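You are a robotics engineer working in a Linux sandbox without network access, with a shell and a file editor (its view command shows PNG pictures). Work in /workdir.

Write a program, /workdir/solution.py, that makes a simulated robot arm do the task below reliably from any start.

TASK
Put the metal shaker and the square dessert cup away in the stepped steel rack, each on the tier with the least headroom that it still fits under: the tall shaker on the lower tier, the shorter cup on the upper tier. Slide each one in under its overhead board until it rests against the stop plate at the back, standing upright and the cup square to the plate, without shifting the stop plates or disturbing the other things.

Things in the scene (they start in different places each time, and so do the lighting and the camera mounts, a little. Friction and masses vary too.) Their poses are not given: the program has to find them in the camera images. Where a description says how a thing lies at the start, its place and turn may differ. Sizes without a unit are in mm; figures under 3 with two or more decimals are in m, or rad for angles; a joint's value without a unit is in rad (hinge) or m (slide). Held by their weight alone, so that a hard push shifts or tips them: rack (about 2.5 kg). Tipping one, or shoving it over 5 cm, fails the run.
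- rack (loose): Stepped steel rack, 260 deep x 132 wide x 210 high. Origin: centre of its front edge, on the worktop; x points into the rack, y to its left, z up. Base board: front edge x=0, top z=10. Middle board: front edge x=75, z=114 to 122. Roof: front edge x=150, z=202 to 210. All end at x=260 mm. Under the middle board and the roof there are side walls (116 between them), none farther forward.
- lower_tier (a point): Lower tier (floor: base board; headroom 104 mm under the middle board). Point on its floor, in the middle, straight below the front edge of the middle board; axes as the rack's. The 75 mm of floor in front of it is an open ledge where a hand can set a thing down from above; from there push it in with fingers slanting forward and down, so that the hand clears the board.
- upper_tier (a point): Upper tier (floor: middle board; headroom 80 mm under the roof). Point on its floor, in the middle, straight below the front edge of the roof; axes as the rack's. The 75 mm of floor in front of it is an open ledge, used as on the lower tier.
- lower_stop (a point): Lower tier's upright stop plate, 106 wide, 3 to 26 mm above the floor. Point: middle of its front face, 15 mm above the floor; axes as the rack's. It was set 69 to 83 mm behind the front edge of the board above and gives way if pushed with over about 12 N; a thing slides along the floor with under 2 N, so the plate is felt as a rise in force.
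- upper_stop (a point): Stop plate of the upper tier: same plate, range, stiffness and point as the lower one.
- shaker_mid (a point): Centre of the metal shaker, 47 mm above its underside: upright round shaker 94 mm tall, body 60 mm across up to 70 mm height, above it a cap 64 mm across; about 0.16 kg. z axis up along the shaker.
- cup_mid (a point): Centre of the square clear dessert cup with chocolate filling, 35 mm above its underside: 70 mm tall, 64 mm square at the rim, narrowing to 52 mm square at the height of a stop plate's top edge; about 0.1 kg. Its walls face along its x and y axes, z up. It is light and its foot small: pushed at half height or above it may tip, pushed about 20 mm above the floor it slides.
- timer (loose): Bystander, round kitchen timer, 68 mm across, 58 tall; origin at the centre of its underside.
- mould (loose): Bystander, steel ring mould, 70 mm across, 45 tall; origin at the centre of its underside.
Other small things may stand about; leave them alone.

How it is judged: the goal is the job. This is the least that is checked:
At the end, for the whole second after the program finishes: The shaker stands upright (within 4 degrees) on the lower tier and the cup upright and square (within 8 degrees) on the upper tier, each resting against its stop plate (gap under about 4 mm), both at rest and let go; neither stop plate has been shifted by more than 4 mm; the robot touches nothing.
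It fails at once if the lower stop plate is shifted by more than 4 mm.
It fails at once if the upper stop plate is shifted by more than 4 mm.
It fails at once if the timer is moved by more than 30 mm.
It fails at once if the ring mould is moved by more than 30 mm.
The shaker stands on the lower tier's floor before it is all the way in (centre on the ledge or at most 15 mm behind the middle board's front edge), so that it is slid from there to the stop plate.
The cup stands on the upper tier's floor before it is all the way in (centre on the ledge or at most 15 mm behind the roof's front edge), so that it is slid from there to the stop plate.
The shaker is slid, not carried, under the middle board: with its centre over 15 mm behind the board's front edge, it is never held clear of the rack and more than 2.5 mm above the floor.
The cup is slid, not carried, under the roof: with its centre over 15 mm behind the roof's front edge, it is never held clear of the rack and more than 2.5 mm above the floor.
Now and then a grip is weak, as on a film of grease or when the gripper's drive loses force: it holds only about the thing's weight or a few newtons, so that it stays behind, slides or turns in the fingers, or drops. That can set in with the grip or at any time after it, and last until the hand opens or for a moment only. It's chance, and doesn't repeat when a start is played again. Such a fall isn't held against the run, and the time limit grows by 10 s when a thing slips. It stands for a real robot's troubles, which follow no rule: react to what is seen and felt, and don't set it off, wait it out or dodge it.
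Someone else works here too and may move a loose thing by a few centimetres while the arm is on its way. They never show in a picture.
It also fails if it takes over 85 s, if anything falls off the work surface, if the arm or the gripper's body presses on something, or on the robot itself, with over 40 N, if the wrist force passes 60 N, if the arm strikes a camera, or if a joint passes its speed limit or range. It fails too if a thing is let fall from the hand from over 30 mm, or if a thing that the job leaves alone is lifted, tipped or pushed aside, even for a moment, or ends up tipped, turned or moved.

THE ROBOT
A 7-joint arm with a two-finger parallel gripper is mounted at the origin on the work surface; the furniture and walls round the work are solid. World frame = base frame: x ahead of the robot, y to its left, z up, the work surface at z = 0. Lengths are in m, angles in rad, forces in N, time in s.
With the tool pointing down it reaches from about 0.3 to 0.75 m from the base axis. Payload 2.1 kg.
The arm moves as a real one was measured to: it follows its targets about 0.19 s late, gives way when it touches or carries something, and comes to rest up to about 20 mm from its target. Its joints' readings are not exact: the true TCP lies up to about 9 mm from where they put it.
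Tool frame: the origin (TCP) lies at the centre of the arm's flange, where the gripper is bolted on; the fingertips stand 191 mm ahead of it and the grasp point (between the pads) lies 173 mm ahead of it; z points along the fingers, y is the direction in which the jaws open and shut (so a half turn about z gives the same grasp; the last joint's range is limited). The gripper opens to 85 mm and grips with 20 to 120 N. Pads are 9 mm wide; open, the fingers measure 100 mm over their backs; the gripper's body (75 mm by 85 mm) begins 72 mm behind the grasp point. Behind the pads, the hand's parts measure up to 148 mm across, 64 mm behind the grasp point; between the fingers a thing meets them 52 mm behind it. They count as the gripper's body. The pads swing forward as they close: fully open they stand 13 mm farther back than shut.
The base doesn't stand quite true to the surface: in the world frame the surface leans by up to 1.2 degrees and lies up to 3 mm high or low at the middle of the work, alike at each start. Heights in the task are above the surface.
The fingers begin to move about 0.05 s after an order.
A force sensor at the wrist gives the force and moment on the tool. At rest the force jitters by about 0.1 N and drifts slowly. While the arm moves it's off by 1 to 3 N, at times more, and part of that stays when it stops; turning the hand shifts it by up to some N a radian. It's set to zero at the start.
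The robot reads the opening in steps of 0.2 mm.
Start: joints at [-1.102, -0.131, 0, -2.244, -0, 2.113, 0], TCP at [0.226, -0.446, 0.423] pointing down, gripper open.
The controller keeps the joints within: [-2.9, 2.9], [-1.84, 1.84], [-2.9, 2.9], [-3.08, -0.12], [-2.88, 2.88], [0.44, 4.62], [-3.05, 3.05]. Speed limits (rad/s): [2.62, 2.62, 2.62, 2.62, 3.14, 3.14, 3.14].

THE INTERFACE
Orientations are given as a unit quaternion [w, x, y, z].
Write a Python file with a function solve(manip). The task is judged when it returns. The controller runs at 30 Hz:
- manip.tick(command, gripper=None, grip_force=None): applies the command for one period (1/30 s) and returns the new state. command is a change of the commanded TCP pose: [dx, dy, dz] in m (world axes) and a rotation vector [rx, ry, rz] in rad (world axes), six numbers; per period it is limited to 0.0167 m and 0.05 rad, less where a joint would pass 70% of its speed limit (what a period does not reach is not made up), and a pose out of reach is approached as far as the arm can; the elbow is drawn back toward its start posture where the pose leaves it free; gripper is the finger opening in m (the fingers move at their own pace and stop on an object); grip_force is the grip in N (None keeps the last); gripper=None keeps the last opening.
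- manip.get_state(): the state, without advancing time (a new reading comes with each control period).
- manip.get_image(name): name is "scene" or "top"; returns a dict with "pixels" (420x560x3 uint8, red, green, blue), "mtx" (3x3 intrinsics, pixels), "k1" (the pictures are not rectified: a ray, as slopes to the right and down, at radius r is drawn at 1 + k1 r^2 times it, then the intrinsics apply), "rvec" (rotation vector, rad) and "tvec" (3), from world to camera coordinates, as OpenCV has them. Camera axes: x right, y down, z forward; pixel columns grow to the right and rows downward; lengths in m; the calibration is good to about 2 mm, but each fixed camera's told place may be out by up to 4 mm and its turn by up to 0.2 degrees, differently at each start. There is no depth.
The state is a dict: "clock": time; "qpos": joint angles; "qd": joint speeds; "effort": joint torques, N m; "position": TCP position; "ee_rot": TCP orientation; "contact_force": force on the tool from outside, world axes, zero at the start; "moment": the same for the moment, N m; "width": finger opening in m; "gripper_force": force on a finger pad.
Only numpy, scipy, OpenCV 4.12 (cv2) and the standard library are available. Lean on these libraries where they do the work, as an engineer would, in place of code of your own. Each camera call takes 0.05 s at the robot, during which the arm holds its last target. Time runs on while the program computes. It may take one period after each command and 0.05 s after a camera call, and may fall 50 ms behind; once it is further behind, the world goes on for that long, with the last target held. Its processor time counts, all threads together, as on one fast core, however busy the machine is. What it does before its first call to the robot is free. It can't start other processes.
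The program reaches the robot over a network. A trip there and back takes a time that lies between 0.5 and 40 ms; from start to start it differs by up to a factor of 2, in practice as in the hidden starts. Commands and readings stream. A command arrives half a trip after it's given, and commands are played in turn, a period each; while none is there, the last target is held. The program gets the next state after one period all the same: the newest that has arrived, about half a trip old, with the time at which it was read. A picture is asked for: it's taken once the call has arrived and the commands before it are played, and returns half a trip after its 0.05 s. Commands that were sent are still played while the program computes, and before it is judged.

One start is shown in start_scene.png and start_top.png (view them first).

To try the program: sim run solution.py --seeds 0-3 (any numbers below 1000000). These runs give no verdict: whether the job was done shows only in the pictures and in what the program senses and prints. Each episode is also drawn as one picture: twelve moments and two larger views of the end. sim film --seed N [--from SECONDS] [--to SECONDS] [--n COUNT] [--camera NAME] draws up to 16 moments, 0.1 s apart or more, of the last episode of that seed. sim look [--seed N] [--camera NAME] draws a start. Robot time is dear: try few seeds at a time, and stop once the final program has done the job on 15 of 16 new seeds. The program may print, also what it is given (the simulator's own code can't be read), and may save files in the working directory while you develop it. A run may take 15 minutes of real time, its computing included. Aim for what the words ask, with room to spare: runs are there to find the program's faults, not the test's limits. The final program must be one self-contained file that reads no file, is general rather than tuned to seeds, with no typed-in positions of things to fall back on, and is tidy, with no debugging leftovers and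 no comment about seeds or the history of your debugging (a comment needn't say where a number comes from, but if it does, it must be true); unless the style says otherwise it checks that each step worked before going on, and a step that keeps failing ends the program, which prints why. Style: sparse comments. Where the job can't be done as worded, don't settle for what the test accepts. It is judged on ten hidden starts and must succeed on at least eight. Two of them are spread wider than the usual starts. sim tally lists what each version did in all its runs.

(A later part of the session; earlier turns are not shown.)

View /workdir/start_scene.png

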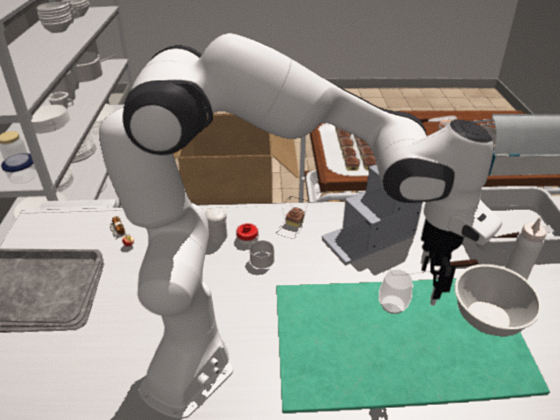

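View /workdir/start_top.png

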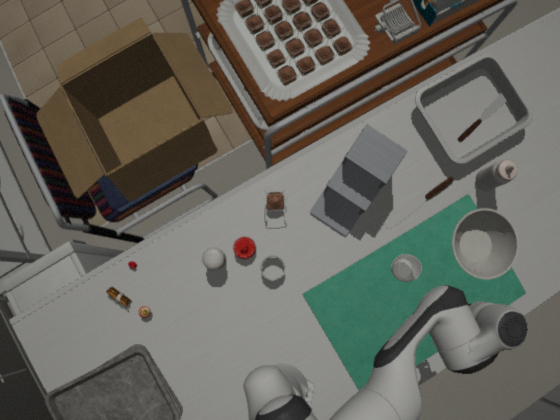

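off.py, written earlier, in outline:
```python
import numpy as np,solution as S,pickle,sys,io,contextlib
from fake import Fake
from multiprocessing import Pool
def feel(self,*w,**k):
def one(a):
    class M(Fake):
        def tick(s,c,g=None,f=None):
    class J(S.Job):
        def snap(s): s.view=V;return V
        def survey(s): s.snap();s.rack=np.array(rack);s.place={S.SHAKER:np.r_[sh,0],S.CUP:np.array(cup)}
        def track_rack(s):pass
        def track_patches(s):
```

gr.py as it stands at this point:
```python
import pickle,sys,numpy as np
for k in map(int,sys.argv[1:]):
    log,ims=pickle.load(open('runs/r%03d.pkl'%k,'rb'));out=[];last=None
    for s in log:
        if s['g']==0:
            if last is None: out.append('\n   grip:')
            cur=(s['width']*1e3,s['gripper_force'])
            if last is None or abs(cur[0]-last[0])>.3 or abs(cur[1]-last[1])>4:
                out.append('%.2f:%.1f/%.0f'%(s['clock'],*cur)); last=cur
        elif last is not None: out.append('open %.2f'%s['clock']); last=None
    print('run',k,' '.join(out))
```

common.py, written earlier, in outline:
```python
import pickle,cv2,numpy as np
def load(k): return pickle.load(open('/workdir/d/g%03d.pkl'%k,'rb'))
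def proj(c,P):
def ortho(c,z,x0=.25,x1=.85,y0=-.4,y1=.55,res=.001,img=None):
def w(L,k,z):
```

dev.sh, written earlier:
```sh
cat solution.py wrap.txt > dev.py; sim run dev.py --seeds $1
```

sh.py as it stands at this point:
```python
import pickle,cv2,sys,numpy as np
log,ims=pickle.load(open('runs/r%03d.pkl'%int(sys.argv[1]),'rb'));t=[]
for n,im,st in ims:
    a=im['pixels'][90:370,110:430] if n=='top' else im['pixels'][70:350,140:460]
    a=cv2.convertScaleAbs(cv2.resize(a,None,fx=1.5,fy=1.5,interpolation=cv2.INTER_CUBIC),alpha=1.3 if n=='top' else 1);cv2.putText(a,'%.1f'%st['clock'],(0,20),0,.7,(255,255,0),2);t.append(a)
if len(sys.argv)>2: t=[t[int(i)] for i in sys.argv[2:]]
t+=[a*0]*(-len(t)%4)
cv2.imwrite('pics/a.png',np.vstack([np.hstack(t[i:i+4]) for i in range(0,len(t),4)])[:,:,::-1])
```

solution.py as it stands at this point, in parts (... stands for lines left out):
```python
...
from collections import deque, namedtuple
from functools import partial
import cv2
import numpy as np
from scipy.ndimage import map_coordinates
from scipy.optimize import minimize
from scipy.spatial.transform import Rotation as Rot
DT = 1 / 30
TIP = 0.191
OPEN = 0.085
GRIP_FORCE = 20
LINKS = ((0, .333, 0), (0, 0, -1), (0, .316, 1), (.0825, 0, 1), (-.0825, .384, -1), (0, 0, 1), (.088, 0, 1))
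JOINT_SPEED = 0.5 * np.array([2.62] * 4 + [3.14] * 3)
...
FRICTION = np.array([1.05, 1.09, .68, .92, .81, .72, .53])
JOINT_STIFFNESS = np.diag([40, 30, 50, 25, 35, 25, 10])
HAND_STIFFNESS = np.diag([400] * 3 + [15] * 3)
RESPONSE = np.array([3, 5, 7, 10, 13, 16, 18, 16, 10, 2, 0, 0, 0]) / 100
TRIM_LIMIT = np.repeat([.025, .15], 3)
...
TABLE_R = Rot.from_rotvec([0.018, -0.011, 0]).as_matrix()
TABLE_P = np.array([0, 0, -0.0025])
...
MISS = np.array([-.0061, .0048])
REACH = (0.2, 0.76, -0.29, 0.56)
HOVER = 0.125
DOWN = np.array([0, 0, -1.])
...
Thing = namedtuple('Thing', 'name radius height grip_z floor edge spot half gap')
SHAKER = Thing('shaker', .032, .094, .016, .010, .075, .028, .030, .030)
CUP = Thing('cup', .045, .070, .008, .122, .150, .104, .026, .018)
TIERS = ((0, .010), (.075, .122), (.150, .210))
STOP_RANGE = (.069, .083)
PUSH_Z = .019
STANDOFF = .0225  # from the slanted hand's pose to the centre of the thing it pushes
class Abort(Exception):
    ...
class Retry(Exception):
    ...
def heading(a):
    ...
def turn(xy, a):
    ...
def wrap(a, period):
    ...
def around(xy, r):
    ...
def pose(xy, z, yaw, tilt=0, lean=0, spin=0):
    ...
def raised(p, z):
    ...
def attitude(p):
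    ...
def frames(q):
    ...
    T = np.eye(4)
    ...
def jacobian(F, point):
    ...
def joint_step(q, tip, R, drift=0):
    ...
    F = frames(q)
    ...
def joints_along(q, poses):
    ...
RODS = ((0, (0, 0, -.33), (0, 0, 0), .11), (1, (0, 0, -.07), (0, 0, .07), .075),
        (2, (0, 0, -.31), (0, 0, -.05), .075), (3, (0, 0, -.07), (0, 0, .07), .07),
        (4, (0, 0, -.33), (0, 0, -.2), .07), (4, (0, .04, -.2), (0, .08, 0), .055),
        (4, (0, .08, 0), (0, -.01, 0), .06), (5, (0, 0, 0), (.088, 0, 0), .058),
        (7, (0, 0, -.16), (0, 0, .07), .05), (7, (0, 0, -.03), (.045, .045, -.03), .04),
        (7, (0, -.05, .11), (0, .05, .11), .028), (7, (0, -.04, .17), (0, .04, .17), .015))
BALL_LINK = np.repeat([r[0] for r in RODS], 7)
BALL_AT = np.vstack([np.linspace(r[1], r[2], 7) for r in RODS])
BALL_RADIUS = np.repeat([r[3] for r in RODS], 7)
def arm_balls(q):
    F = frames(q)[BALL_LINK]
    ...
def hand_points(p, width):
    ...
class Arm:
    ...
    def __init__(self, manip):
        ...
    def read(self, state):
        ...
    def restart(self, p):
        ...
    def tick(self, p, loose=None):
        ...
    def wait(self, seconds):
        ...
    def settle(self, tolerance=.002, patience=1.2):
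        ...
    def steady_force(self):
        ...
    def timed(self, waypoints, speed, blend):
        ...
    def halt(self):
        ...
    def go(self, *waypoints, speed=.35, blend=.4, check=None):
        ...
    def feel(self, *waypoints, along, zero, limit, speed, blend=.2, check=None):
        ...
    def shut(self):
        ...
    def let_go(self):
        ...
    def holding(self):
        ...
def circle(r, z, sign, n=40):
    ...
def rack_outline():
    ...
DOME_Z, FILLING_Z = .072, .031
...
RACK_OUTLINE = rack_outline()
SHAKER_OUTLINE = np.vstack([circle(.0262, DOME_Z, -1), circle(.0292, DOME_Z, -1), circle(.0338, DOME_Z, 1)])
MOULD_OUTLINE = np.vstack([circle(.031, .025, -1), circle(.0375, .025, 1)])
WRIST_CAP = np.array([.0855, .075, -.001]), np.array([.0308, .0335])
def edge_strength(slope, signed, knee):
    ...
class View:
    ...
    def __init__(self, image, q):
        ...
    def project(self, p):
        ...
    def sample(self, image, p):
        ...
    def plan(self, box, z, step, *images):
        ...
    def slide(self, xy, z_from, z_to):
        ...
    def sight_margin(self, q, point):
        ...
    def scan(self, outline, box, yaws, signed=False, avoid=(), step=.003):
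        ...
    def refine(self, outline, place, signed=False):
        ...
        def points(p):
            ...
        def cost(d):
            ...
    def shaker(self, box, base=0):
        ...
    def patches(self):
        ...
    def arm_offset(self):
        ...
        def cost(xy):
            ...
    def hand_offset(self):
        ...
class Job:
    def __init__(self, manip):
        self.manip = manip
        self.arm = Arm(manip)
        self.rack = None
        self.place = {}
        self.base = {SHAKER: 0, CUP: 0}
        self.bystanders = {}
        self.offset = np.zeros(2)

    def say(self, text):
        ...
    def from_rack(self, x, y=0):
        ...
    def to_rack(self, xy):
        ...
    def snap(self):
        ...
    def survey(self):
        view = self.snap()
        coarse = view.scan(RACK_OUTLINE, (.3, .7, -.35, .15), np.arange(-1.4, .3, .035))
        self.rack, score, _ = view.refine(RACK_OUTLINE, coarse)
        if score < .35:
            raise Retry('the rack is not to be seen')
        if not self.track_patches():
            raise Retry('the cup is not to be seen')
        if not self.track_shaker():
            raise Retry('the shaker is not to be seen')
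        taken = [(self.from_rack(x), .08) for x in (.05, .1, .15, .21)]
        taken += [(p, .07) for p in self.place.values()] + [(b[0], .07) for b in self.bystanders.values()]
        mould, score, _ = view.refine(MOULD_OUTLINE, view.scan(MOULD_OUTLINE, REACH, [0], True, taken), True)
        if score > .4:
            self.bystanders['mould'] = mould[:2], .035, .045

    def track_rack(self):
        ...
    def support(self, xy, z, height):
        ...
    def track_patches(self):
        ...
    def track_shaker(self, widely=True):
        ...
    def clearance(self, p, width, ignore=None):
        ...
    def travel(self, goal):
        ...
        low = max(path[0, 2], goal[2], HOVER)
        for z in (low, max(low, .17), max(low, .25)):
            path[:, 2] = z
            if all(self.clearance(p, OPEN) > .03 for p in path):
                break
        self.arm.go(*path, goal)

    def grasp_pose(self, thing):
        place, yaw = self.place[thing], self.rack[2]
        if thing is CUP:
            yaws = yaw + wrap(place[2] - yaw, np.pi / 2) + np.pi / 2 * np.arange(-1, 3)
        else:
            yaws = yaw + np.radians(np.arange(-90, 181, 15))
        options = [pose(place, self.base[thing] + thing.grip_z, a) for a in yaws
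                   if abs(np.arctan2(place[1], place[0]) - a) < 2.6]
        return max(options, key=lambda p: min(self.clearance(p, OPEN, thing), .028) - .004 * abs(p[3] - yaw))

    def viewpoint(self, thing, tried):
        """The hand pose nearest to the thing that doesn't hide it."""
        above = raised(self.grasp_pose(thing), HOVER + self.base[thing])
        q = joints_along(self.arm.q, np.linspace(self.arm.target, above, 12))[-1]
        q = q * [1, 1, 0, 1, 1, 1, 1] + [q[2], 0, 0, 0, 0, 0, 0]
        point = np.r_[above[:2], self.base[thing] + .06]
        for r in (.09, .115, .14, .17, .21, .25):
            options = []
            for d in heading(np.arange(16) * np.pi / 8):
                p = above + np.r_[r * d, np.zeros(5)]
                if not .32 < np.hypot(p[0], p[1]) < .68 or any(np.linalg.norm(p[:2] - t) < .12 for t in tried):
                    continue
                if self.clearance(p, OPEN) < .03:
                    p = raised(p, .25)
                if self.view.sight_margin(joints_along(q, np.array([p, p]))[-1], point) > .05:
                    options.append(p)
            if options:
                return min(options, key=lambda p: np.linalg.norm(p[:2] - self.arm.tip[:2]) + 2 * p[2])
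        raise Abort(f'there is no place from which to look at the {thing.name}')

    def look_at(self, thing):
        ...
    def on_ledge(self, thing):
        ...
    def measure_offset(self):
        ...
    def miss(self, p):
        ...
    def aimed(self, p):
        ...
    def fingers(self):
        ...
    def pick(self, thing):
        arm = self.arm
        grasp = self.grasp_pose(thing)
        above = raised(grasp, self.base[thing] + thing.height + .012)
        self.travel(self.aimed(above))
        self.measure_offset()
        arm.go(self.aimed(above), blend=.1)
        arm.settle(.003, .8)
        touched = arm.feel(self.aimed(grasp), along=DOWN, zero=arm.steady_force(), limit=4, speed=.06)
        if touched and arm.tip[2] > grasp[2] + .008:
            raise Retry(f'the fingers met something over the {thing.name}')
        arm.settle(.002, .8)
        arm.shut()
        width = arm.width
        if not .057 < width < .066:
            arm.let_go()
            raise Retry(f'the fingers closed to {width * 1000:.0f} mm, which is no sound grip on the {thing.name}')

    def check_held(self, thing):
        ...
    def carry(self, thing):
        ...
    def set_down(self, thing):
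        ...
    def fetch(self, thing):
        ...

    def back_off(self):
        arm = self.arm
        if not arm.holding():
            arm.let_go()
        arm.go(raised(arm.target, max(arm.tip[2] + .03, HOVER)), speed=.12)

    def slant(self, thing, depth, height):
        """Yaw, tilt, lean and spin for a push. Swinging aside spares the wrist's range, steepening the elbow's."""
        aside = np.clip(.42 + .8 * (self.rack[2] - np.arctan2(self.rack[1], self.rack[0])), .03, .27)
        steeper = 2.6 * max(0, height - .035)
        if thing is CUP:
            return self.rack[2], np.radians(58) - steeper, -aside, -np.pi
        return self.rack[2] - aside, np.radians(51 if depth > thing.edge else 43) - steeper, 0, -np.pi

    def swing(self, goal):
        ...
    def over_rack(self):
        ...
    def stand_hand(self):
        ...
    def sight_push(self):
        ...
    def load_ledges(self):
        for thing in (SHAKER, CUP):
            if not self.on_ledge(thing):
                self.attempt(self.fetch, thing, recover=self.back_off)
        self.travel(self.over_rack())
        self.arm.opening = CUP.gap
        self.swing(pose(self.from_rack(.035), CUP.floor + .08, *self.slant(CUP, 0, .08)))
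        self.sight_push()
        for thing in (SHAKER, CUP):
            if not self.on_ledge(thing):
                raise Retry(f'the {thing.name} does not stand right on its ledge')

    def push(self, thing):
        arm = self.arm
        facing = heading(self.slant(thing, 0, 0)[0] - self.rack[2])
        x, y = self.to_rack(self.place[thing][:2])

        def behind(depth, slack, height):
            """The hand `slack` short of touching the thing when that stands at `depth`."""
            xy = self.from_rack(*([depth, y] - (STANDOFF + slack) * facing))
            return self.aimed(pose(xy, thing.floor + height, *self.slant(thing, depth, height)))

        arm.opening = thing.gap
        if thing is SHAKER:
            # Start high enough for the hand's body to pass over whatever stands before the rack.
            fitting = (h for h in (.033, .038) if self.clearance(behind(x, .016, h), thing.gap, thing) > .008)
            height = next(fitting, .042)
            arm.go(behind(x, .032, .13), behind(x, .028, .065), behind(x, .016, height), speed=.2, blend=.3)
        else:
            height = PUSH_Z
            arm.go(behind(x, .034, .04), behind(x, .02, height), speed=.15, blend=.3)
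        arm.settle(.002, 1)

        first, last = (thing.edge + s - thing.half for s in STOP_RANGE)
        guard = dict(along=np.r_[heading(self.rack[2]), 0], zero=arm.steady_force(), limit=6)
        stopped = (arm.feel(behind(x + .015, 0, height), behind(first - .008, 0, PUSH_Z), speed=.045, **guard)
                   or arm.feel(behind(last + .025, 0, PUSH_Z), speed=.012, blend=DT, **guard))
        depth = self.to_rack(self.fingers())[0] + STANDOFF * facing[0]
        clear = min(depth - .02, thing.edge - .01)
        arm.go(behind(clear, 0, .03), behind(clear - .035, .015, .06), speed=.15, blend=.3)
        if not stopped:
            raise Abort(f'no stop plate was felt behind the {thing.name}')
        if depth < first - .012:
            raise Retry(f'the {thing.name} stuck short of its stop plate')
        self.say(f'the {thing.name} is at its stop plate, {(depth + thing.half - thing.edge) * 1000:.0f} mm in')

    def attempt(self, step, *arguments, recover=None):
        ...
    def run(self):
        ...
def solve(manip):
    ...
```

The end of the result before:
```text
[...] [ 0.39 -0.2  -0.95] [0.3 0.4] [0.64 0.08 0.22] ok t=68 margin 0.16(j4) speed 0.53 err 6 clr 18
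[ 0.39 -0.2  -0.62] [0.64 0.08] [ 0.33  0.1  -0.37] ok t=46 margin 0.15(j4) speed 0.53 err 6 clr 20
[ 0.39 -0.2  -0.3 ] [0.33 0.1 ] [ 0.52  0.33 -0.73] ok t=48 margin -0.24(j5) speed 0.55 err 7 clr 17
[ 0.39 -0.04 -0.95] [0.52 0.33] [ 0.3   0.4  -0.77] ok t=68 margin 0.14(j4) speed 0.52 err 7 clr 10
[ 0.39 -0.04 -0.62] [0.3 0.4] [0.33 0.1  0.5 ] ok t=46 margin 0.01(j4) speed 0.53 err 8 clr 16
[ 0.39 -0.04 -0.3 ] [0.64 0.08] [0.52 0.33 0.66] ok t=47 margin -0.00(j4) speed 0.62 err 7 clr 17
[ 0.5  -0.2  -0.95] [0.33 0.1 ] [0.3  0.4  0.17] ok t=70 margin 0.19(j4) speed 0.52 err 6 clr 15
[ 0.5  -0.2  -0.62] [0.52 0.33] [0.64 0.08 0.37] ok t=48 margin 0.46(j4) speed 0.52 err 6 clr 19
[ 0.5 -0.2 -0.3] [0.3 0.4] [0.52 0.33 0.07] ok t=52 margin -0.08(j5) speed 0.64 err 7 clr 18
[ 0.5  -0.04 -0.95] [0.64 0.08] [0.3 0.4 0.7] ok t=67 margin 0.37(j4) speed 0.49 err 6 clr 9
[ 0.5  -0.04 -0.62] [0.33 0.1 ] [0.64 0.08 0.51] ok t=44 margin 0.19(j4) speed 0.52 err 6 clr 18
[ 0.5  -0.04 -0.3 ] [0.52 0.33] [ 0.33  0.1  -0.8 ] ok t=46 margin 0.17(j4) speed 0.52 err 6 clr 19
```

```bash
cd /workdir && python3 - <<'E'
s=open('solution.py').read()
def rep(a,b,n=1):
    global s
    assert s.count(a)==n,(a,s.count(a)); s=s.replace(a,b)
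a=s.index('    def slant(self'); b=s.index("    def swing")
s=s[:a]+'''    def slant(self, thing, depth=0):
        """Yaw, tilt, lean and spin for a push. The hand swings aside to keep the wrist off its limits."""
        aside = np.clip(.38 + .8 * (self.rack[2] - np.arctan2(self.rack[1], self.rack[0])), .03, .27)
        if thing is CUP:
            return self.rack[2], np.radians(58), -aside, -np.pi
        return self.rack[2] - aside, np.radians(51 if depth > thing.edge else 47), 0, -np.pi

'''+s[b:]
rep("self.slant(thing, 0, 0)[0]","self.slant(thing)[0]")
rep("self.slant(thing, depth, height)","self.slant(thing, depth)")
rep("self.swing(pose(self.from_rack(.035), CUP.floor + .08, *self.slant(CUP, 0, .08)))","self.swing(pose(self.from_rack(.04), .2, *self.slant(CUP)))")
open('solution.py','w').write(s)
E
cat > o4.py <<'E'
from off import *
R=np.load('racks.npy');m=R.mean(0)
def run(a):
    (A,B,T),r=a
    def slant(self,thing,depth=0):
        aside=np.clip(A+B*(self.rack[2]-np.arctan2(self.rack[1],self.rack[0])),.03,.27)
        if thing is S.CUP: return self.rack[2],np.radians(58),-aside,-np.pi
        return self.rack[2]-aside,np.radians(51 if depth>thing.edge else T),0,-np.pi
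    S.Job.slant=slant
    o=one((r,(.5,.1),(.45,.25,.1),False));q=one.q
    return '%5.2f/%5.2f/%s'%(q[:,3].min()+3.08,q[:,4].min()+2.88,o.split('speed ')[1][:4])
RK=[(.36,-.09,-.57),(.37,-.18,-.49),(.39,-.09,-.59),(.4,-.15,-.54),(.45,-.23,-.52),(.45,-.19,-.56),(.52,-.2,-.5),(.37,0,-.6)]
with Pool(4) as P:
    for p in ((.48,.8,43),(.38,.8,47),(.32,.8,47),(.32,.8,51),(.3,1,47)):
        print(p,*P.map(run,[(p,r) for r in RK]),sep='  ')
E
OMP_NUM_THREADS=1 python3 o4.py
```

```text
(0.48, 0.8, 43)  -0.06/ 0.48/0.49   0.11/ 0.14/0.53   0.05/ 0.52/0.45   0.13/ 0.37/0.50   0.40/ 0.18/0.52   0.33/ 0.38/0.50   0.53/ 0.37/0.51  -0.06/ 0.60/0.45
(0.38, 0.8, 47)  -0.10/ 0.36/0.49   0.07/ 0.14/0.53   0.02/ 0.40/0.51   0.11/ 0.33/0.51   0.37/ 0.18/0.52   0.31/ 0.36/0.51   0.51/ 0.37/0.51  -0.06/ 0.60/0.44
(0.32, 0.8, 47)  -0.08/ 0.28/0.52   0.07/ 0.14/0.53   0.02/ 0.29/0.53   0.12/ 0.25/0.53   0.37/ 0.18/0.52   0.31/ 0.28/0.52   0.52/ 0.30/0.52  -0.06/ 0.60/0.44
(0.32, 0.8, 51)  -0.11/ 0.28/0.52   0.03/ 0.14/0.53  -0.01/ 0.29/0.53   0.08/ 0.25/0.53   0.33/ 0.18/0.52   0.27/ 0.28/0.52   0.48/ 0.30/0.52  -0.07/ 0.60/0.40
(0.3, 1, 47)  -0.07/ 0.22/0.53   0.07/ 0.13/0.53   0.02/ 0.29/0.53   0.12/ 0.18/0.53   0.37/ 0.16/0.53   0.31/ 0.21/0.53   0.52/ 0.24/0.52  -0.06/ 0.60/0.44
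```

```bash
cd /workdir && sed -i 's/np.clip(.38 + .8 \*/np.clip(.48 + .8 */; s/thing.edge else 47/thing.edge else 44/' solution.py && cat > wrap.txt <<'E'


_solve = solve
def solve(manip):
    import pickle, os, traceback
    log, ims, cur = [], [], {}
    _init, _shut, _go, _sp, _feel = Job.__init__, Arm.shut, Arm.let_go, Job.sight_push, Arm.feel
    def init(self, m):
        _init(self, m); cur['job'] = self
    def shut(a):
        _shut(a); print('      grip %.1f z %.1f' % (a.width * 1e3, a.tip[2] * 1e3))
    def go(a):
        print('      release w %.1f z %.1f' % (a.width * 1e3, a.tip[2] * 1e3)); _go(a)
    def sp(j):
        o = j.offset; _sp(j); print('      ledges', [(j.to_rack(p[:2]) * 1e3).round(1) for p in j.place.values()], 'yaw %.3f' % wrap(j.place[CUP][2] - j.rack[2], np.pi / 2), 'hand', ((j.offset - o) * 1e3).round(1), 'rack', j.rack.round(2))
    def feel(a, *w, **k):
        r = _feel(a, *w, **k)
        if r and k['along'][2] == 0: P().get_image('scene')
        return r
    Job.__init__, Arm.shut, Arm.let_go, Job.sight_push, Arm.feel = init, shut, go, sp, feel
    def dump():
        k = len(os.listdir('/workdir/runs'))
        while os.path.exists('/workdir/runs/r%03d.pkl' % k): k += 1
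        pickle.dump((log, ims), open('/workdir/runs/r%03d.pkl' % k, 'wb')); print('log', k)
    class P:
        def get_state(s): return manip.get_state()
        def tick(s, c, g=None, f=None):
            st = manip.tick(c, g, f); a = cur['job'].arm
            log.append(dict(st, ref=a.target, due=RESPONSE @ np.array(a.past), shift=a.trim[:3], sent=(a.sent[0], a.sent[1].as_quat()), g=g))
            if st['clock'] > cur.get('limit', 83): cur['limit'] = 1e9; dump()
            return st
        def get_image(s, n):
            im = manip.get_image(n); ims.append((n, im, manip.get_state())); return im
    try:
        _solve(P())
    except Exception:
        traceback.print_exc(); print(traceback.format_exc())
    finally:
        Job.__init__, Arm.shut, Arm.let_go, Job.sight_push, Arm.feel = _init, _shut, _go, _sp, _feel
        P().get_image('top'); P().get_image('scene')
        dump()
E
sh dev.sh 2,107,128,149
```

```text
seed 2: ran (49.08 s, 0.44 s of it while the program computed)
  peaks (forces smoothed over 0.04 s; joint_speed as a share of its limit): {'wrist_N': 5.55, 'joint_speed': 0.47}; upsets: ['shaker was moved 19 mm at 3.1 s']
  printed:
          grip 59.3 z 16.4
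          release w 59.3 z 26.7
     15.8 s: the shaker is on its ledge
          grip 59.5 z 8.5
          release w 59.5 z 130.8
     28.6 s: the cup is on its ledge
          ledges [array([104. ,   1.8]), array([29., -0.])] yaw -0.009 hand [0. 0.] rack [ 0.44 -0.07 -0.73]
     39.8 s: the cup is at its stop plate, 81 mm in
     47.2 s: the shaker is at its stop plate, 80 mm in
     47.6 s: both things are in the rack
    log 19
seed 107: ran (45.93 s, 0.75 s of it while the program computed)
  peaks (forces smoothed over 0.04 s; joint_speed as a share of its limit): {'wrist_N': 5.34, 'joint_speed': 0.48}
  printed:
          grip 59.5 z 16.5
          release w 59.5 z 27.0
     14.0 s: the shaker is on its ledge
          grip 59.5 z 8.4
          release w 59.5 z 131.2
     27.2 s: the cup is on its ledge
          ledges [array([108.1,   0.9]), array([30.1, -1.2])] yaw 0.020 hand [3.4 5.2] rack [ 0.46 -0.18 -0.59]
     36.9 s: the cup is at its stop plate, 70 mm in
     44.0 s: the shaker is at its stop plate, 77 mm in
     44.4 s: both things are in the rack
    log 17
seed 128: ran (48.52 s, 0.62 s of it while the program computed)
  peaks (forces smoothed over 0.04 s; joint_speed as a share of its limit): {'wrist_N': 5.18, 'joint_speed': 0.45}
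  printed:
          grip 59.5 z 16.5
          release w 59.5 z 26.7
     14.8 s: the shaker is on its ledge
          grip 59.5 z 8.4
          release w 59.5 z 130.5
     28.6 s: the cup is on its ledge
          ledges [array([105.8,   1.9]), array([28.3,  0.8])] yaw -0.014 hand [2.8 3.7] rack [ 0.49 -0.1  -0.64]
     39.8 s: the cup is at its stop plate, 81 mm in
     46.6 s: the shaker is at its stop plate, 75 mm in
     47.0 s: both things are in the rack
    log 18
seed 149: ran (46.15 s, 0.68 s of it while the program computed)
  peaks (forces smoothed over 0.04 s; joint_speed as a share of its limit): {'wrist_N': 5.91, 'joint_speed': 0.47}; upsets: ['shaker was moved 23 mm at 3.2 s']
  printed:
          grip 59.5 z 16.0
          release w 59.5 z 26.1
     15.1 s: the shaker is on its ledge
          grip 59.5 z 8.6
          release w 59.5 z 131.4
     26.0 s: the cup is on its ledge
          ledges [array([104.5,   0.3]), array([29. ,  0.4])] yaw -0.027 hand [1.8 2.8] rack [ 0.4  -0.1  -0.57]
     36.8 s: the cup is at its stop plate, 76 mm in
     44.2 s: the shaker is at its stop plate, 81 mm in
     44.6 s: both things are in the rack
    log 20
seed 2 drawn, picture: /workdir/pics/film_39_2.png
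seed 107 drawn, picture: /workdir/pics/film_39_107.png
seed 128 drawn, picture: /workdir/pics/film_39_128.png
seed 149 drawn, picture: /workdir/pics/film_39_149.png
4 run
```

```bash
cd /workdir && cat > endp.py <<'E'
import pickle,sys,numpy as np,solution as S,cv2
rows=[]
for k in map(int,sys.argv[1:]):
    log,ims=pickle.load(open('runs/r%03d.pkl'%k,'rb'))
    v=S.View(ims[0][1],ims[0][2]['qpos']);rack=v.refine(S.RACK_OUTLINE,v.scan(S.RACK_OUTLINE,(.3,.7,-.35,.15),np.arange(-1.4,.3,.035)))[0]
    sc=[i for i in ims if i[0]=='scene'];t=[]
    w=S.View.__new__(S.View);im=sc[0][1];R=S.Rot.from_rotvec(im['rvec']).as_matrix();w.R,w.t,w.K,w.k1=R@S.TABLE_R,R@S.TABLE_P+im['tvec'],im['mtx'],im['k1']
    for x,z,ii in((.16,.16,(0,-1)),(.09,.06,(-2,-1))):
        u=w.project(np.r_[rack[:2]+S.turn([x,0],rack[2]),z]).round().astype(int)
        for i in ii:
            a=sc[i][1]['pixels'][u[1]-24:u[1]+24,u[0]-28:u[0]+28];t.append(cv2.convertScaleAbs(cv2.resize(a,None,fx=8,fy=8,interpolation=cv2.INTER_CUBIC),alpha=1.6))
    rows.append(np.hstack(t));cv2.putText(rows[-1],str(k),(0,20),0,.7,(255,255,0),2)
cv2.imwrite('pics/a.png',np.vstack(rows)[:,:,::-1])
E
python3 endp.py 17 18 19 20; python3 bys2.py 17 18 19 20; python3 gr.py 17 18 19 20; sim tally | tail -3
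```

View /workdir/pics/a.png

```text
run 17 timer [-0.121  0.102] mould [-0.256  0.214] 0.55
    3:T- M0.9 4:T- M- 10:T1.3 M0.1 16:T0.0 M0.1 18:T0.0 M- 24:T0.0 M0.5 31:T4.1 M0.2 44:T- M0.1
    {'timer': (np.float64(0.0226), 38.7), 'mould': (np.float64(0.0478), 19.5)}
run 18 timer [-0.235  0.131] mould [-0.152  0.054] 0.75
    4:T0.4 M0.0 5:T- M0.1 11:T0.0 M- 17:T0.0 M0.1 19:T1.6 M0.1 26:T0.0 M1.9 32:T0.0 M- 47:T0.0 M-
    {'timer': (np.float64(0.0447), 7.2), 'mould': (np.float64(0.0356), 41.6)}
run 19 timer [-0.081  0.023] mould [-0.197  0.044] 0.48
    4:T0.7 M5.9 6:T0.7 M- 12:T- M1.3 18:T0.3 M4.4 19:T0.9 M13.7 26:T- M1.9 32:T- M- 48:T- M-
    {'timer': (np.float64(0.0083), 41.6), 'mould': (np.float64(0.0282), 8.4)}
run 20 timer [-0.204  0.142] mould [-0.083  0.063] 0.64
    4:T0.0 M0.0 5:T0.4 M0.0 11:T0.0 M- 16:T0.0 M- 17:T- M- 23:T0.0 M- 30:T0.0 M- 45:T1.1 M-
    {'timer': (np.float64(0.0353), 8.4), 'mould': (np.float64(0.012), 38.6)}
run 17 
   grip: 7.29:59.5/22 open 12.70 
   grip: 20.21:59.5/22 open 25.99
run 18 
   grip: 7.64:59.5/22 open 13.49 
   grip: 21.15:59.5/22 open 27.42
run 19 
   grip: 9.03:59.3/23 open 14.56 
   grip: 21.83:59.5/22 open 27.46
run 20 
   grip: 7.82:59.5/22 open 13.88 
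   grip: 20.07:59.5/22 open 24.84
version 9, exp3.py: 3 runs, on seeds 13-15; peak wrist force 7 N, highest fall 0 mm, largest shift of a thing to be left alone 0 mm
version 10, dev.py: 4 runs, on seeds 2,107,128,149; peak wrist force 6 N, highest fall 0 mm, largest shift of a thing to be left alone 0 mm
The program as it stands hasn't run.
```

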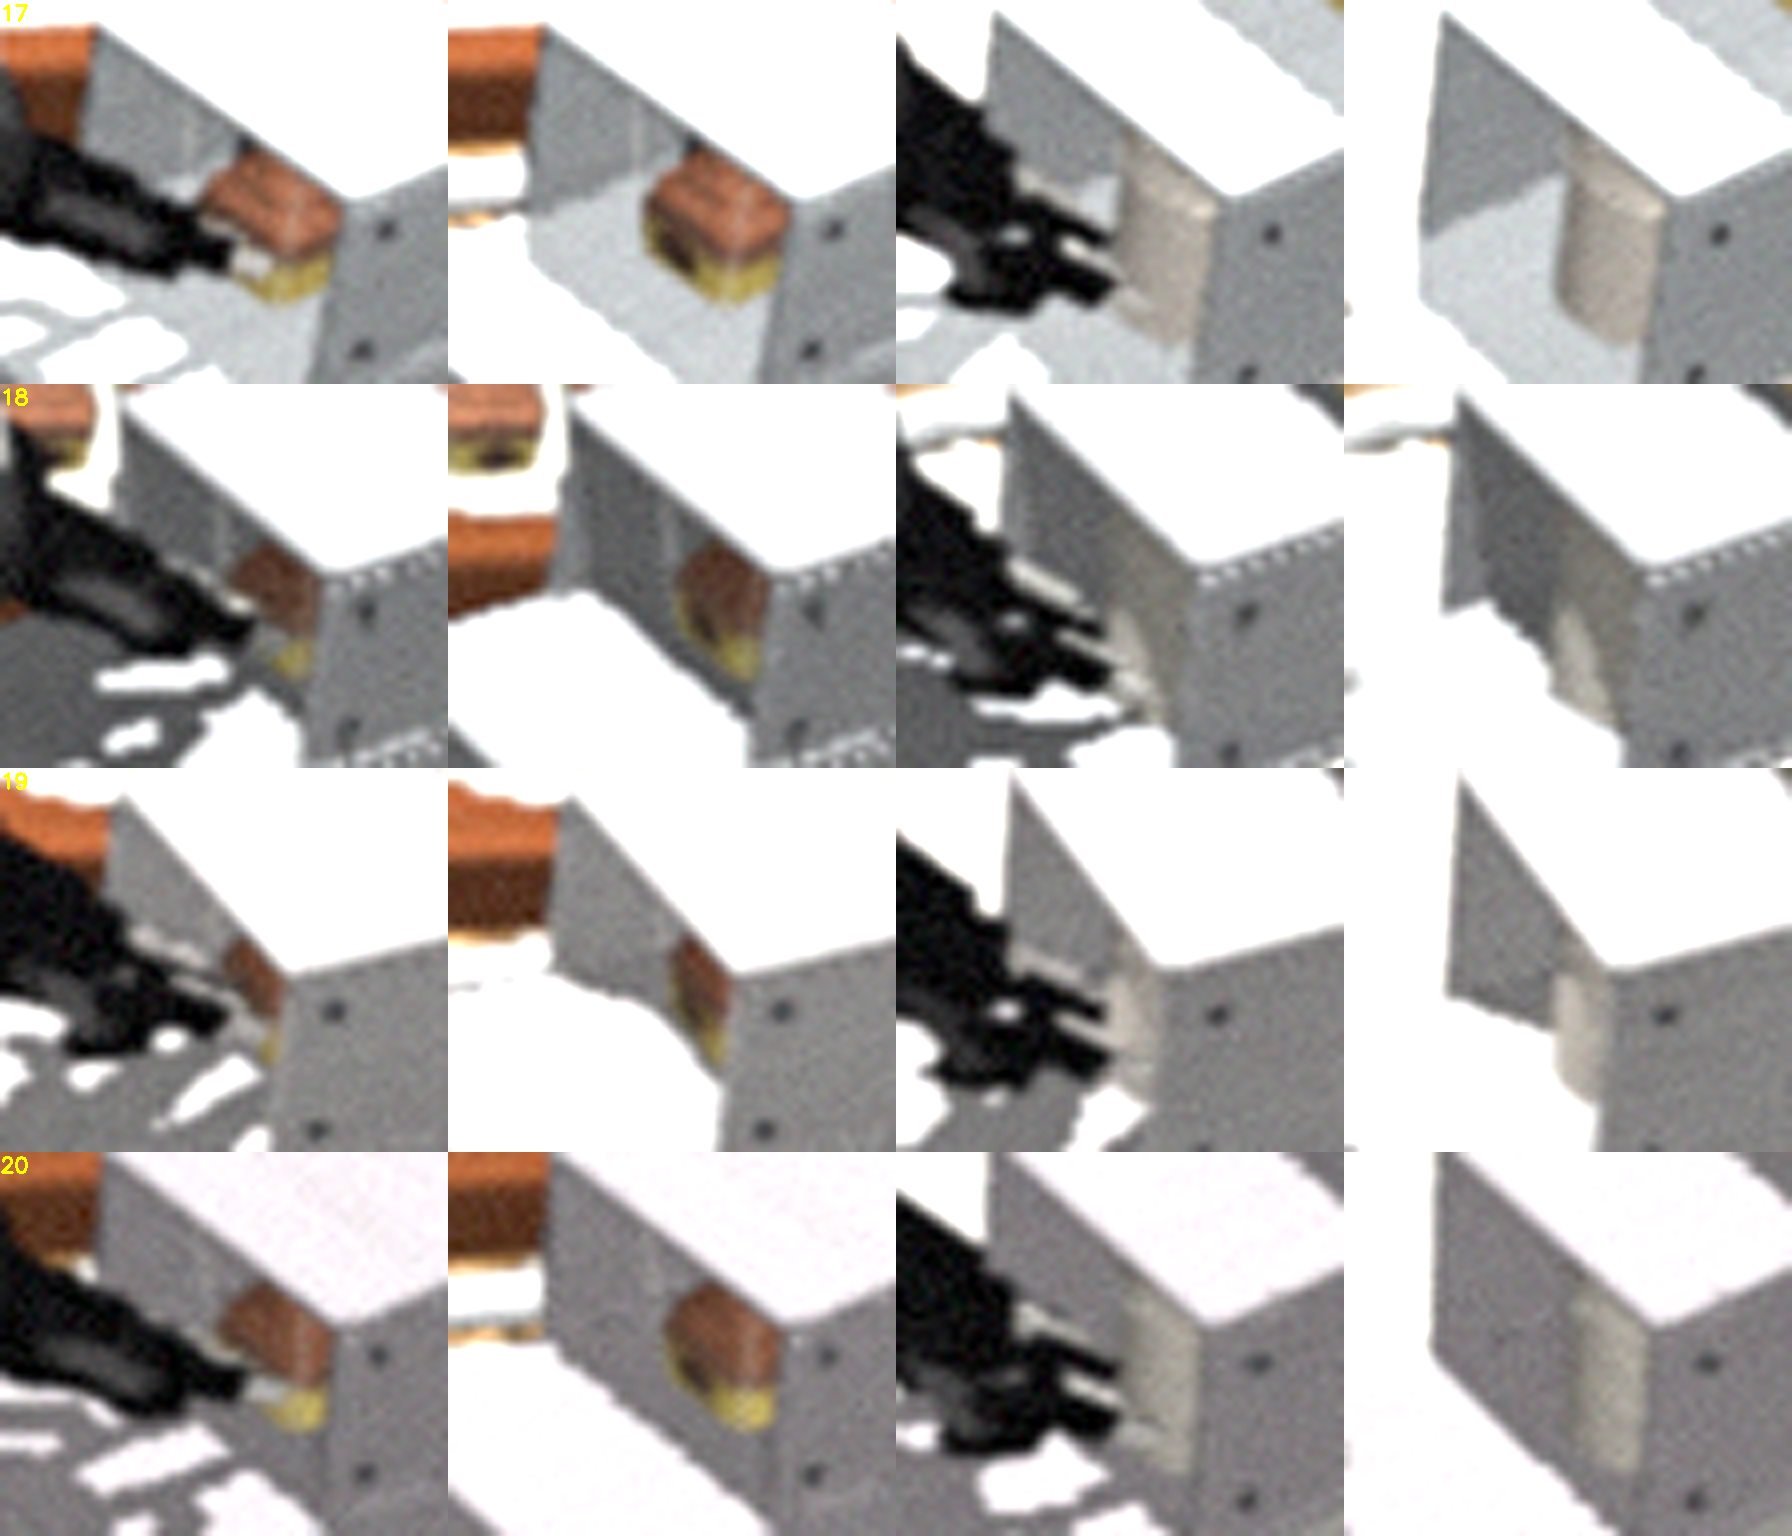

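```bash
cd /workdir && cat > cl.py <<'E'
from common import *
import solution as S
np.set_printoptions(precision=1,suppress=True,linewidth=200)
G=load(0)
class M:
    def get_state(s): return G['state']
    def get_image(s,n): return s.im
O=[];seeds=list(range(16))+list(range(100,160))
for k,(im,q) in enumerate(stills()):
    m=M();m.im=im;j=S.Job(m);j.survey()
    c=[j.clearance(j.grasp_pose(S.SHAKER),S.OPEN,S.SHAKER)]
    j.place[S.SHAKER]=np.r_[j.from_rack(.028),0];j.base[S.SHAKER]=.01
    c.append(j.clearance(j.grasp_pose(S.CUP),S.OPEN,S.CUP));del j.place[S.CUP]
    f=S.heading(j.slant(S.SHAKER)[0]-j.rack[2])
    for h in (.033,.038,.042):
        p=S.pose(j.from_rack(*([.028,0]-(S.STANDOFF+.016)*f)),.01+h,*j.slant(S.SHAKER));c.append(j.clearance(p,.03,S.SHAKER))
    t=j.to_rack(j.bystanders['timer'][0]) if 'timer' in j.bystanders else [9,9]
    O.append([seeds[k],*np.array(c)*1e3,*np.array(t)*1e3,'mould' in j.bystanders])
O=np.array(O)
for c in (1,2,3): print(O[np.argsort(O[:,c])[:6]],'\n')
print(O[:,-1].sum(),(O[:,-2]>1e3).sum())
E
OMP_NUM_THREADS=1 python3 cl.py
```

```text
[[ 103.    15.    32.2   10.    15.    19.  -155.4   74.     1. ]
 [ 140.    27.   111.8   30.6   35.6   39.6 -362.7  110.1    0. ]
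 [ 137.    27.1   98.1   20.3   20.3   22.6 -225.3  119.2    1. ]
 [   0.    27.2   48.1   30.6   35.6   39.6 -162.2   92.5    1. ]
 [   5.    27.3   58.    30.6   35.6   39.6 -275.6  149.4    1. ]
 [ 148.    27.4   40.    30.6   34.4   35.4 -228.2   99.7    1. ]] 

[[ 121.    39.1   11.6   23.3   28.3   32.3 -127.5   23.9    1. ]
 [ 110.    29.    15.    23.3   28.3   32.3 -127.6   36.8    1. ]
 [   7.    33.5   17.4   30.5   31.4   33.8 -204.9  147.4    1. ]
 [   4.    41.8   23.1   30.6   35.6   38.6 -168.4   41.5    1. ]
 [  11.    41.7   23.5   30.6   35.6   39.6 -195.1   68.3    1. ]
 [   1.    73.9   25.9   13.6   15.    19.  -193.5  112.3    1. ]] 

[[  3.   30.2 111.3   0.6   5.6   9.6 -81.   23.2   1. ]
 [125.   36.   45.    0.6   5.6   9.6 -69.2  45.5   1. ]
 [134.   48.2  28.4   0.6   5.6   9.6 -64.5  54.2   1. ]
 [133.   37.   63.3   5.    5.6   9.6 -89.6  33.8   1. ]
 [150.   37.3  30.8   5.7   5.7   9.6 -88.8  36.2   1. ]
 [146.   36.   53.    8.6   8.6   9.6 -95.1  10.1   1. ]] 

69.0 0
```

```bash
cd /workdir && cat > mo.py <<'E'
from common import *
import solution as S
G=load(0)
class M:
    def get_state(s): return G['state']
    def get_image(s,n): return s.im
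T=[]
for k,(im,q) in enumerate(stills()):
    m=M();m.im=im;j=S.Job(m);j.survey();v=j.view
    if 'mould' in j.bystanders: continue
    taken=[(j.from_rack(x),.08) for x in (.05,.1,.15,.21)]+[(p,.07) for p in j.place.values()]+[(b[0],.07) for b in j.bystanders.values()]
    mo,sc,_=v.refine(S.MOULD_OUTLINE,v.scan(S.MOULD_OUTLINE,S.REACH,[0],True,taken),True)
    a=cv2.resize(im['pixels'],None,fx=2,fy=2,interpolation=cv2.INTER_CUBIC)
    for u in v.project(S.circle(.045,.025,1,12)[:,:3]+[*mo[:2],0]): cv2.circle(a,(u*2+.5).round().astype(int).tolist(),2,(255,0,255),-1)
    a=a[220:620,260:900].copy();cv2.putText(a,'%d %.2f'%(k,sc),(0,20),0,.7,(255,255,0),2);T.append(a)
T+=[a*0]*(-len(T)%3)
cv2.imwrite('pics/a.png',np.vstack([np.hstack(T[i:i+3]) for i in range(0,len(T),3)])[:,:,::-1])
E
OMP_NUM_THREADS=1 python3 mo.py
```

View /workdir/pics/a.png

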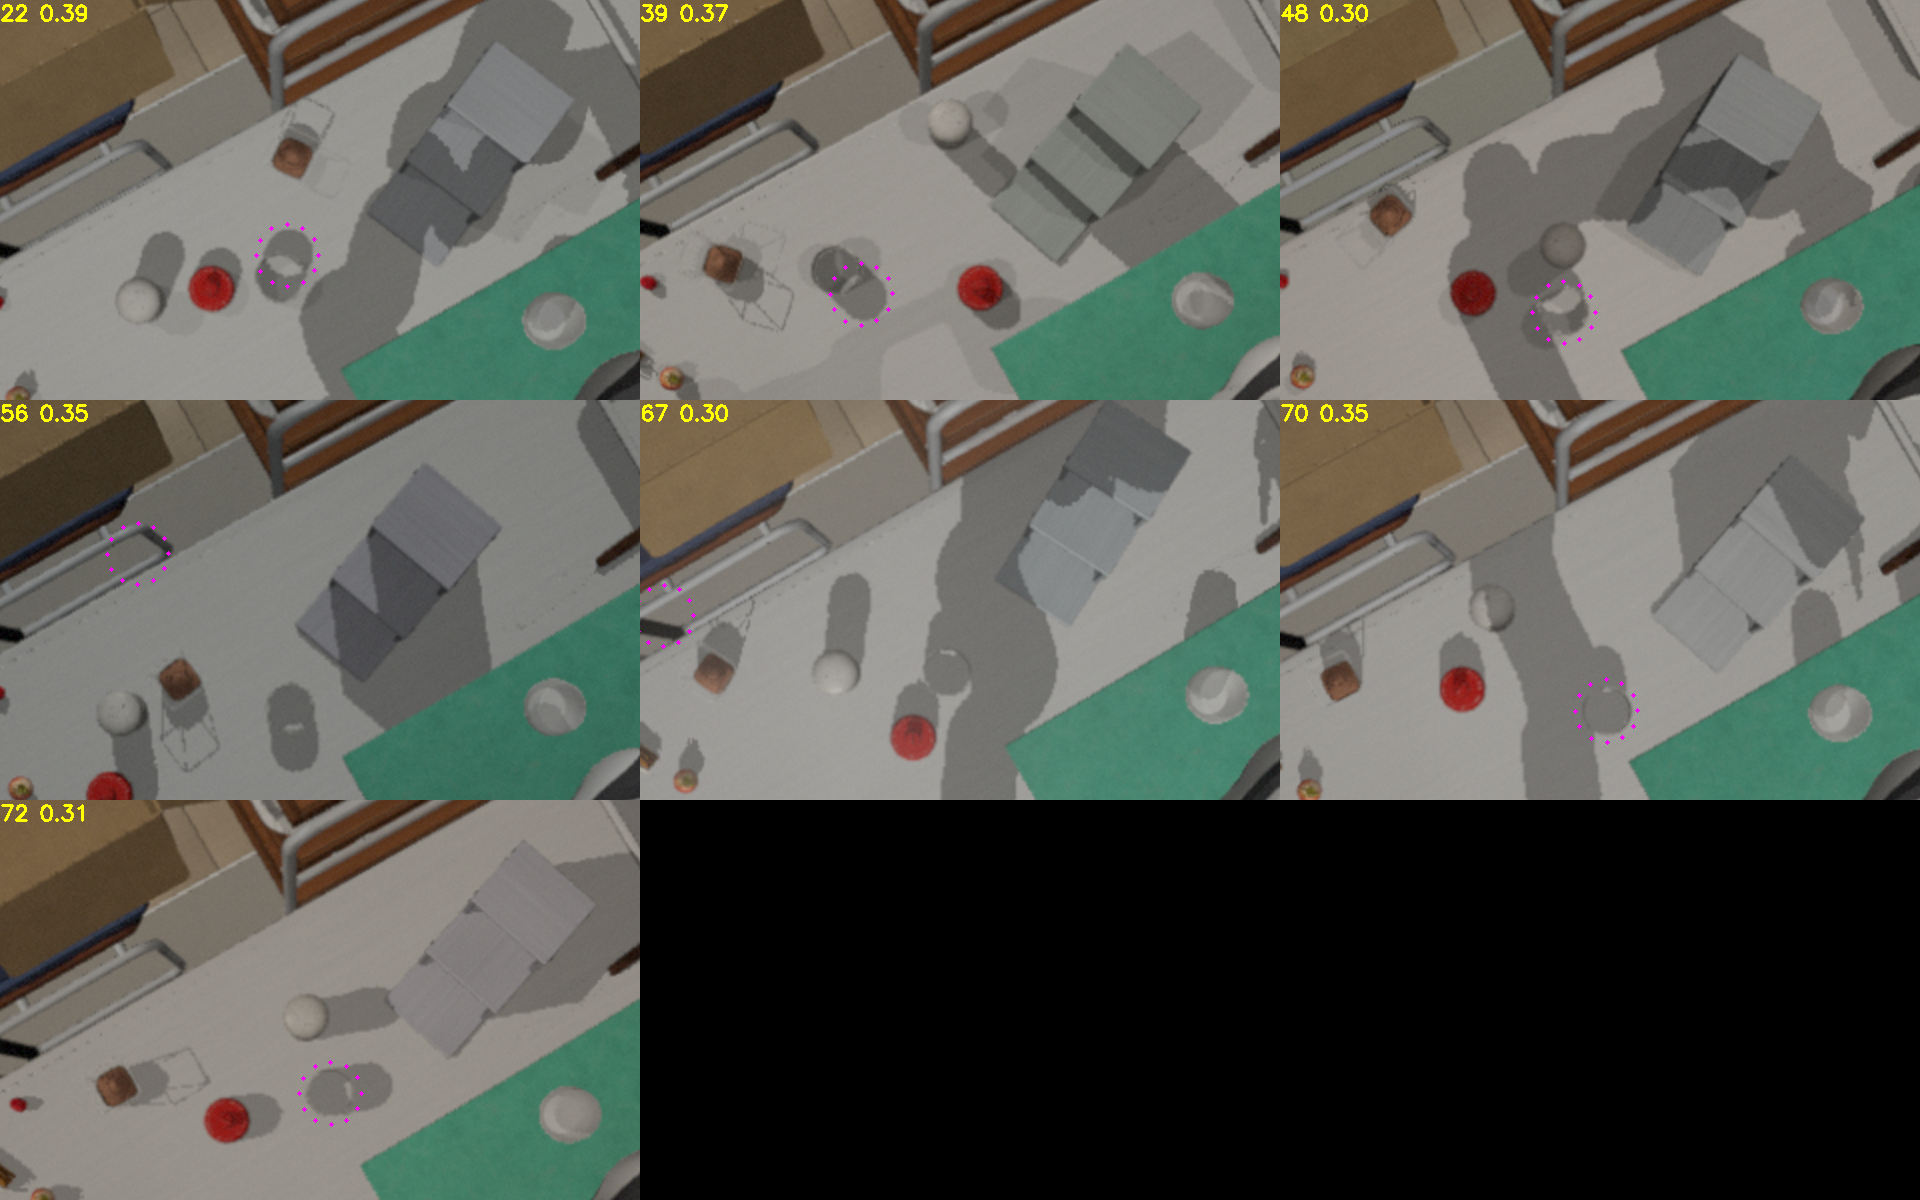

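```bash
cd /workdir && python3 - <<'E'
s=open('solution.py').read()
def rep(a,b,n=1):
    global s
    assert s.count(a)==n,(a,s.count(a)); s=s.replace(a,b)
rep("        if score > .4:\n            self.bystanders['mould']","        if score > .25:\n            self.bystanders['mould']")
rep("""        self.bystanders = {}
""","""        self.bystanders = {}
        self.blocked = {SHAKER: [], CUP: []}
""")
a=s.index("    def grasp_pose"); b=s.index("    def viewpoint")
s=s[:a]+'''    def grasp_pose(self, thing):
        """The grasp with the most room round it, shunning directions in which the fingers were blocked."""
        def merit(p):
            blocked = sum(abs(wrap(p[3] - a, np.pi)) < .6 for a in self.blocked[thing])
            return min(self.clearance(p, OPEN, thing), .028) - .004 * abs(p[3] - yaw) - .018 * blocked

        place, yaw = self.place[thing], self.rack[2]
        if thing is CUP:
            yaws = yaw + wrap(place[2] - yaw, np.pi / 2) + np.pi / 2 * np.arange(-1, 3)
        else:
            yaws = yaw + np.radians(np.arange(-90, 181, 15))
        yaws = yaws[abs(np.arctan2(place[1], place[0]) - yaws) < 2.6]
        return max((pose(place, self.base[thing] + thing.grip_z, a) for a in yaws), key=merit)

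'''+s[b:]
rep("""            raise Retry(f'the fingers met something over the {thing.name}')""","""            self.blocked[thing].append(grasp[3])
            raise Retry(f'the fingers met something on their way down to the {thing.name}')""")
open('solution.py','w').write(s)
E
cat > inj1.txt <<'E'

_ol, _n = Job.on_ledge, [0]
def _on(self, thing):
    r = _ol(self, thing)
    if thing is CUP and r and _n[0] < 3:
        _n[0] += 1
        return False
    return r
Job.on_ledge = _on
E
cat > inj2.txt <<'E'

_ch, _done = Job.check_held, set()
def _held(self, thing):
    a = self.arm
    moved = np.linalg.norm(a.tip[:2] - self.place[thing][:2])
    if thing not in _done and (moved > .03 if thing is SHAKER else a.tip[2] > .04):
        _done.add(thing); a.opening = .075; a.wait(.15); a.opening = 0; print('   injected drop', a.clock)
    _ch(self, thing)
Job.check_held = _held
E
cat solution.py inj1.txt wrap.txt > inj1.py; cat solution.py inj2.txt wrap.txt > inj2.py; (sim run inj1.py --seeds 16; sim run inj2.py --seeds 17)
```

```text
seed 16: ran (64.1 s, 0.63 s of it while the program computed)
  peaks (forces smoothed over 0.04 s; joint_speed as a share of its limit): {'wrist_N': 4.92, 'joint_speed': 0.5}; upsets: ['shaker was moved 20 mm at 2.6 s']
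  printed:
          grip 59.6 z 16.5
          release w 59.6 z 24.9
     15.8 s: the shaker is on its ledge
          grip 59.5 z 8.8
          release w 59.5 z 131.6
     27.3 s: the cup is on its ledge
          ledges [array([104.7,   0.5]), array([26.7, -0.7])] yaw 0.009 hand [1.3 1.6] rack [ 0.47 -0.1  -0.69]
     30.9 s: the cup does not stand right on its ledge; trying again
          release w 18.0 z 227.3
          grip 59.5 z 131.5
          release w 59.5 z 131.5
     44.6 s: the cup is on its ledge
          ledges [array([105.1,  -1. ]), array([26.7, -0.7])] yaw -0.008 hand [1.1 1.3] rack [ 0.47 -0.1  -0.69]
     54.8 s: the cup is at its stop plate, 69 mm in
     62.2 s: the shaker is at its stop plate, 79 mm in
     62.6 s: both things are in the rack
    log 21
seed 16 drawn, picture: /workdir/pics/film_40_16.png
1 run
seed 17: ran (16.56 s, 0.62 s of it while the program computed)
  peaks (forces smoothed over 0.04 s; joint_speed as a share of its limit): {'wrist_N': 3.72, 'joint_speed': 0.32}
  printed:
          grip 59.5 z 16.4
       injected drop 9.4667
      9.8 s: the shaker slipped from the fingers; trying again
          release w 44.1 z 110.8
     14.9 s: giving up: the shaker is not to be seen standing
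    log 22
seed 17 drawn, picture: /workdir/pics/film_41_17.png
1 run
```

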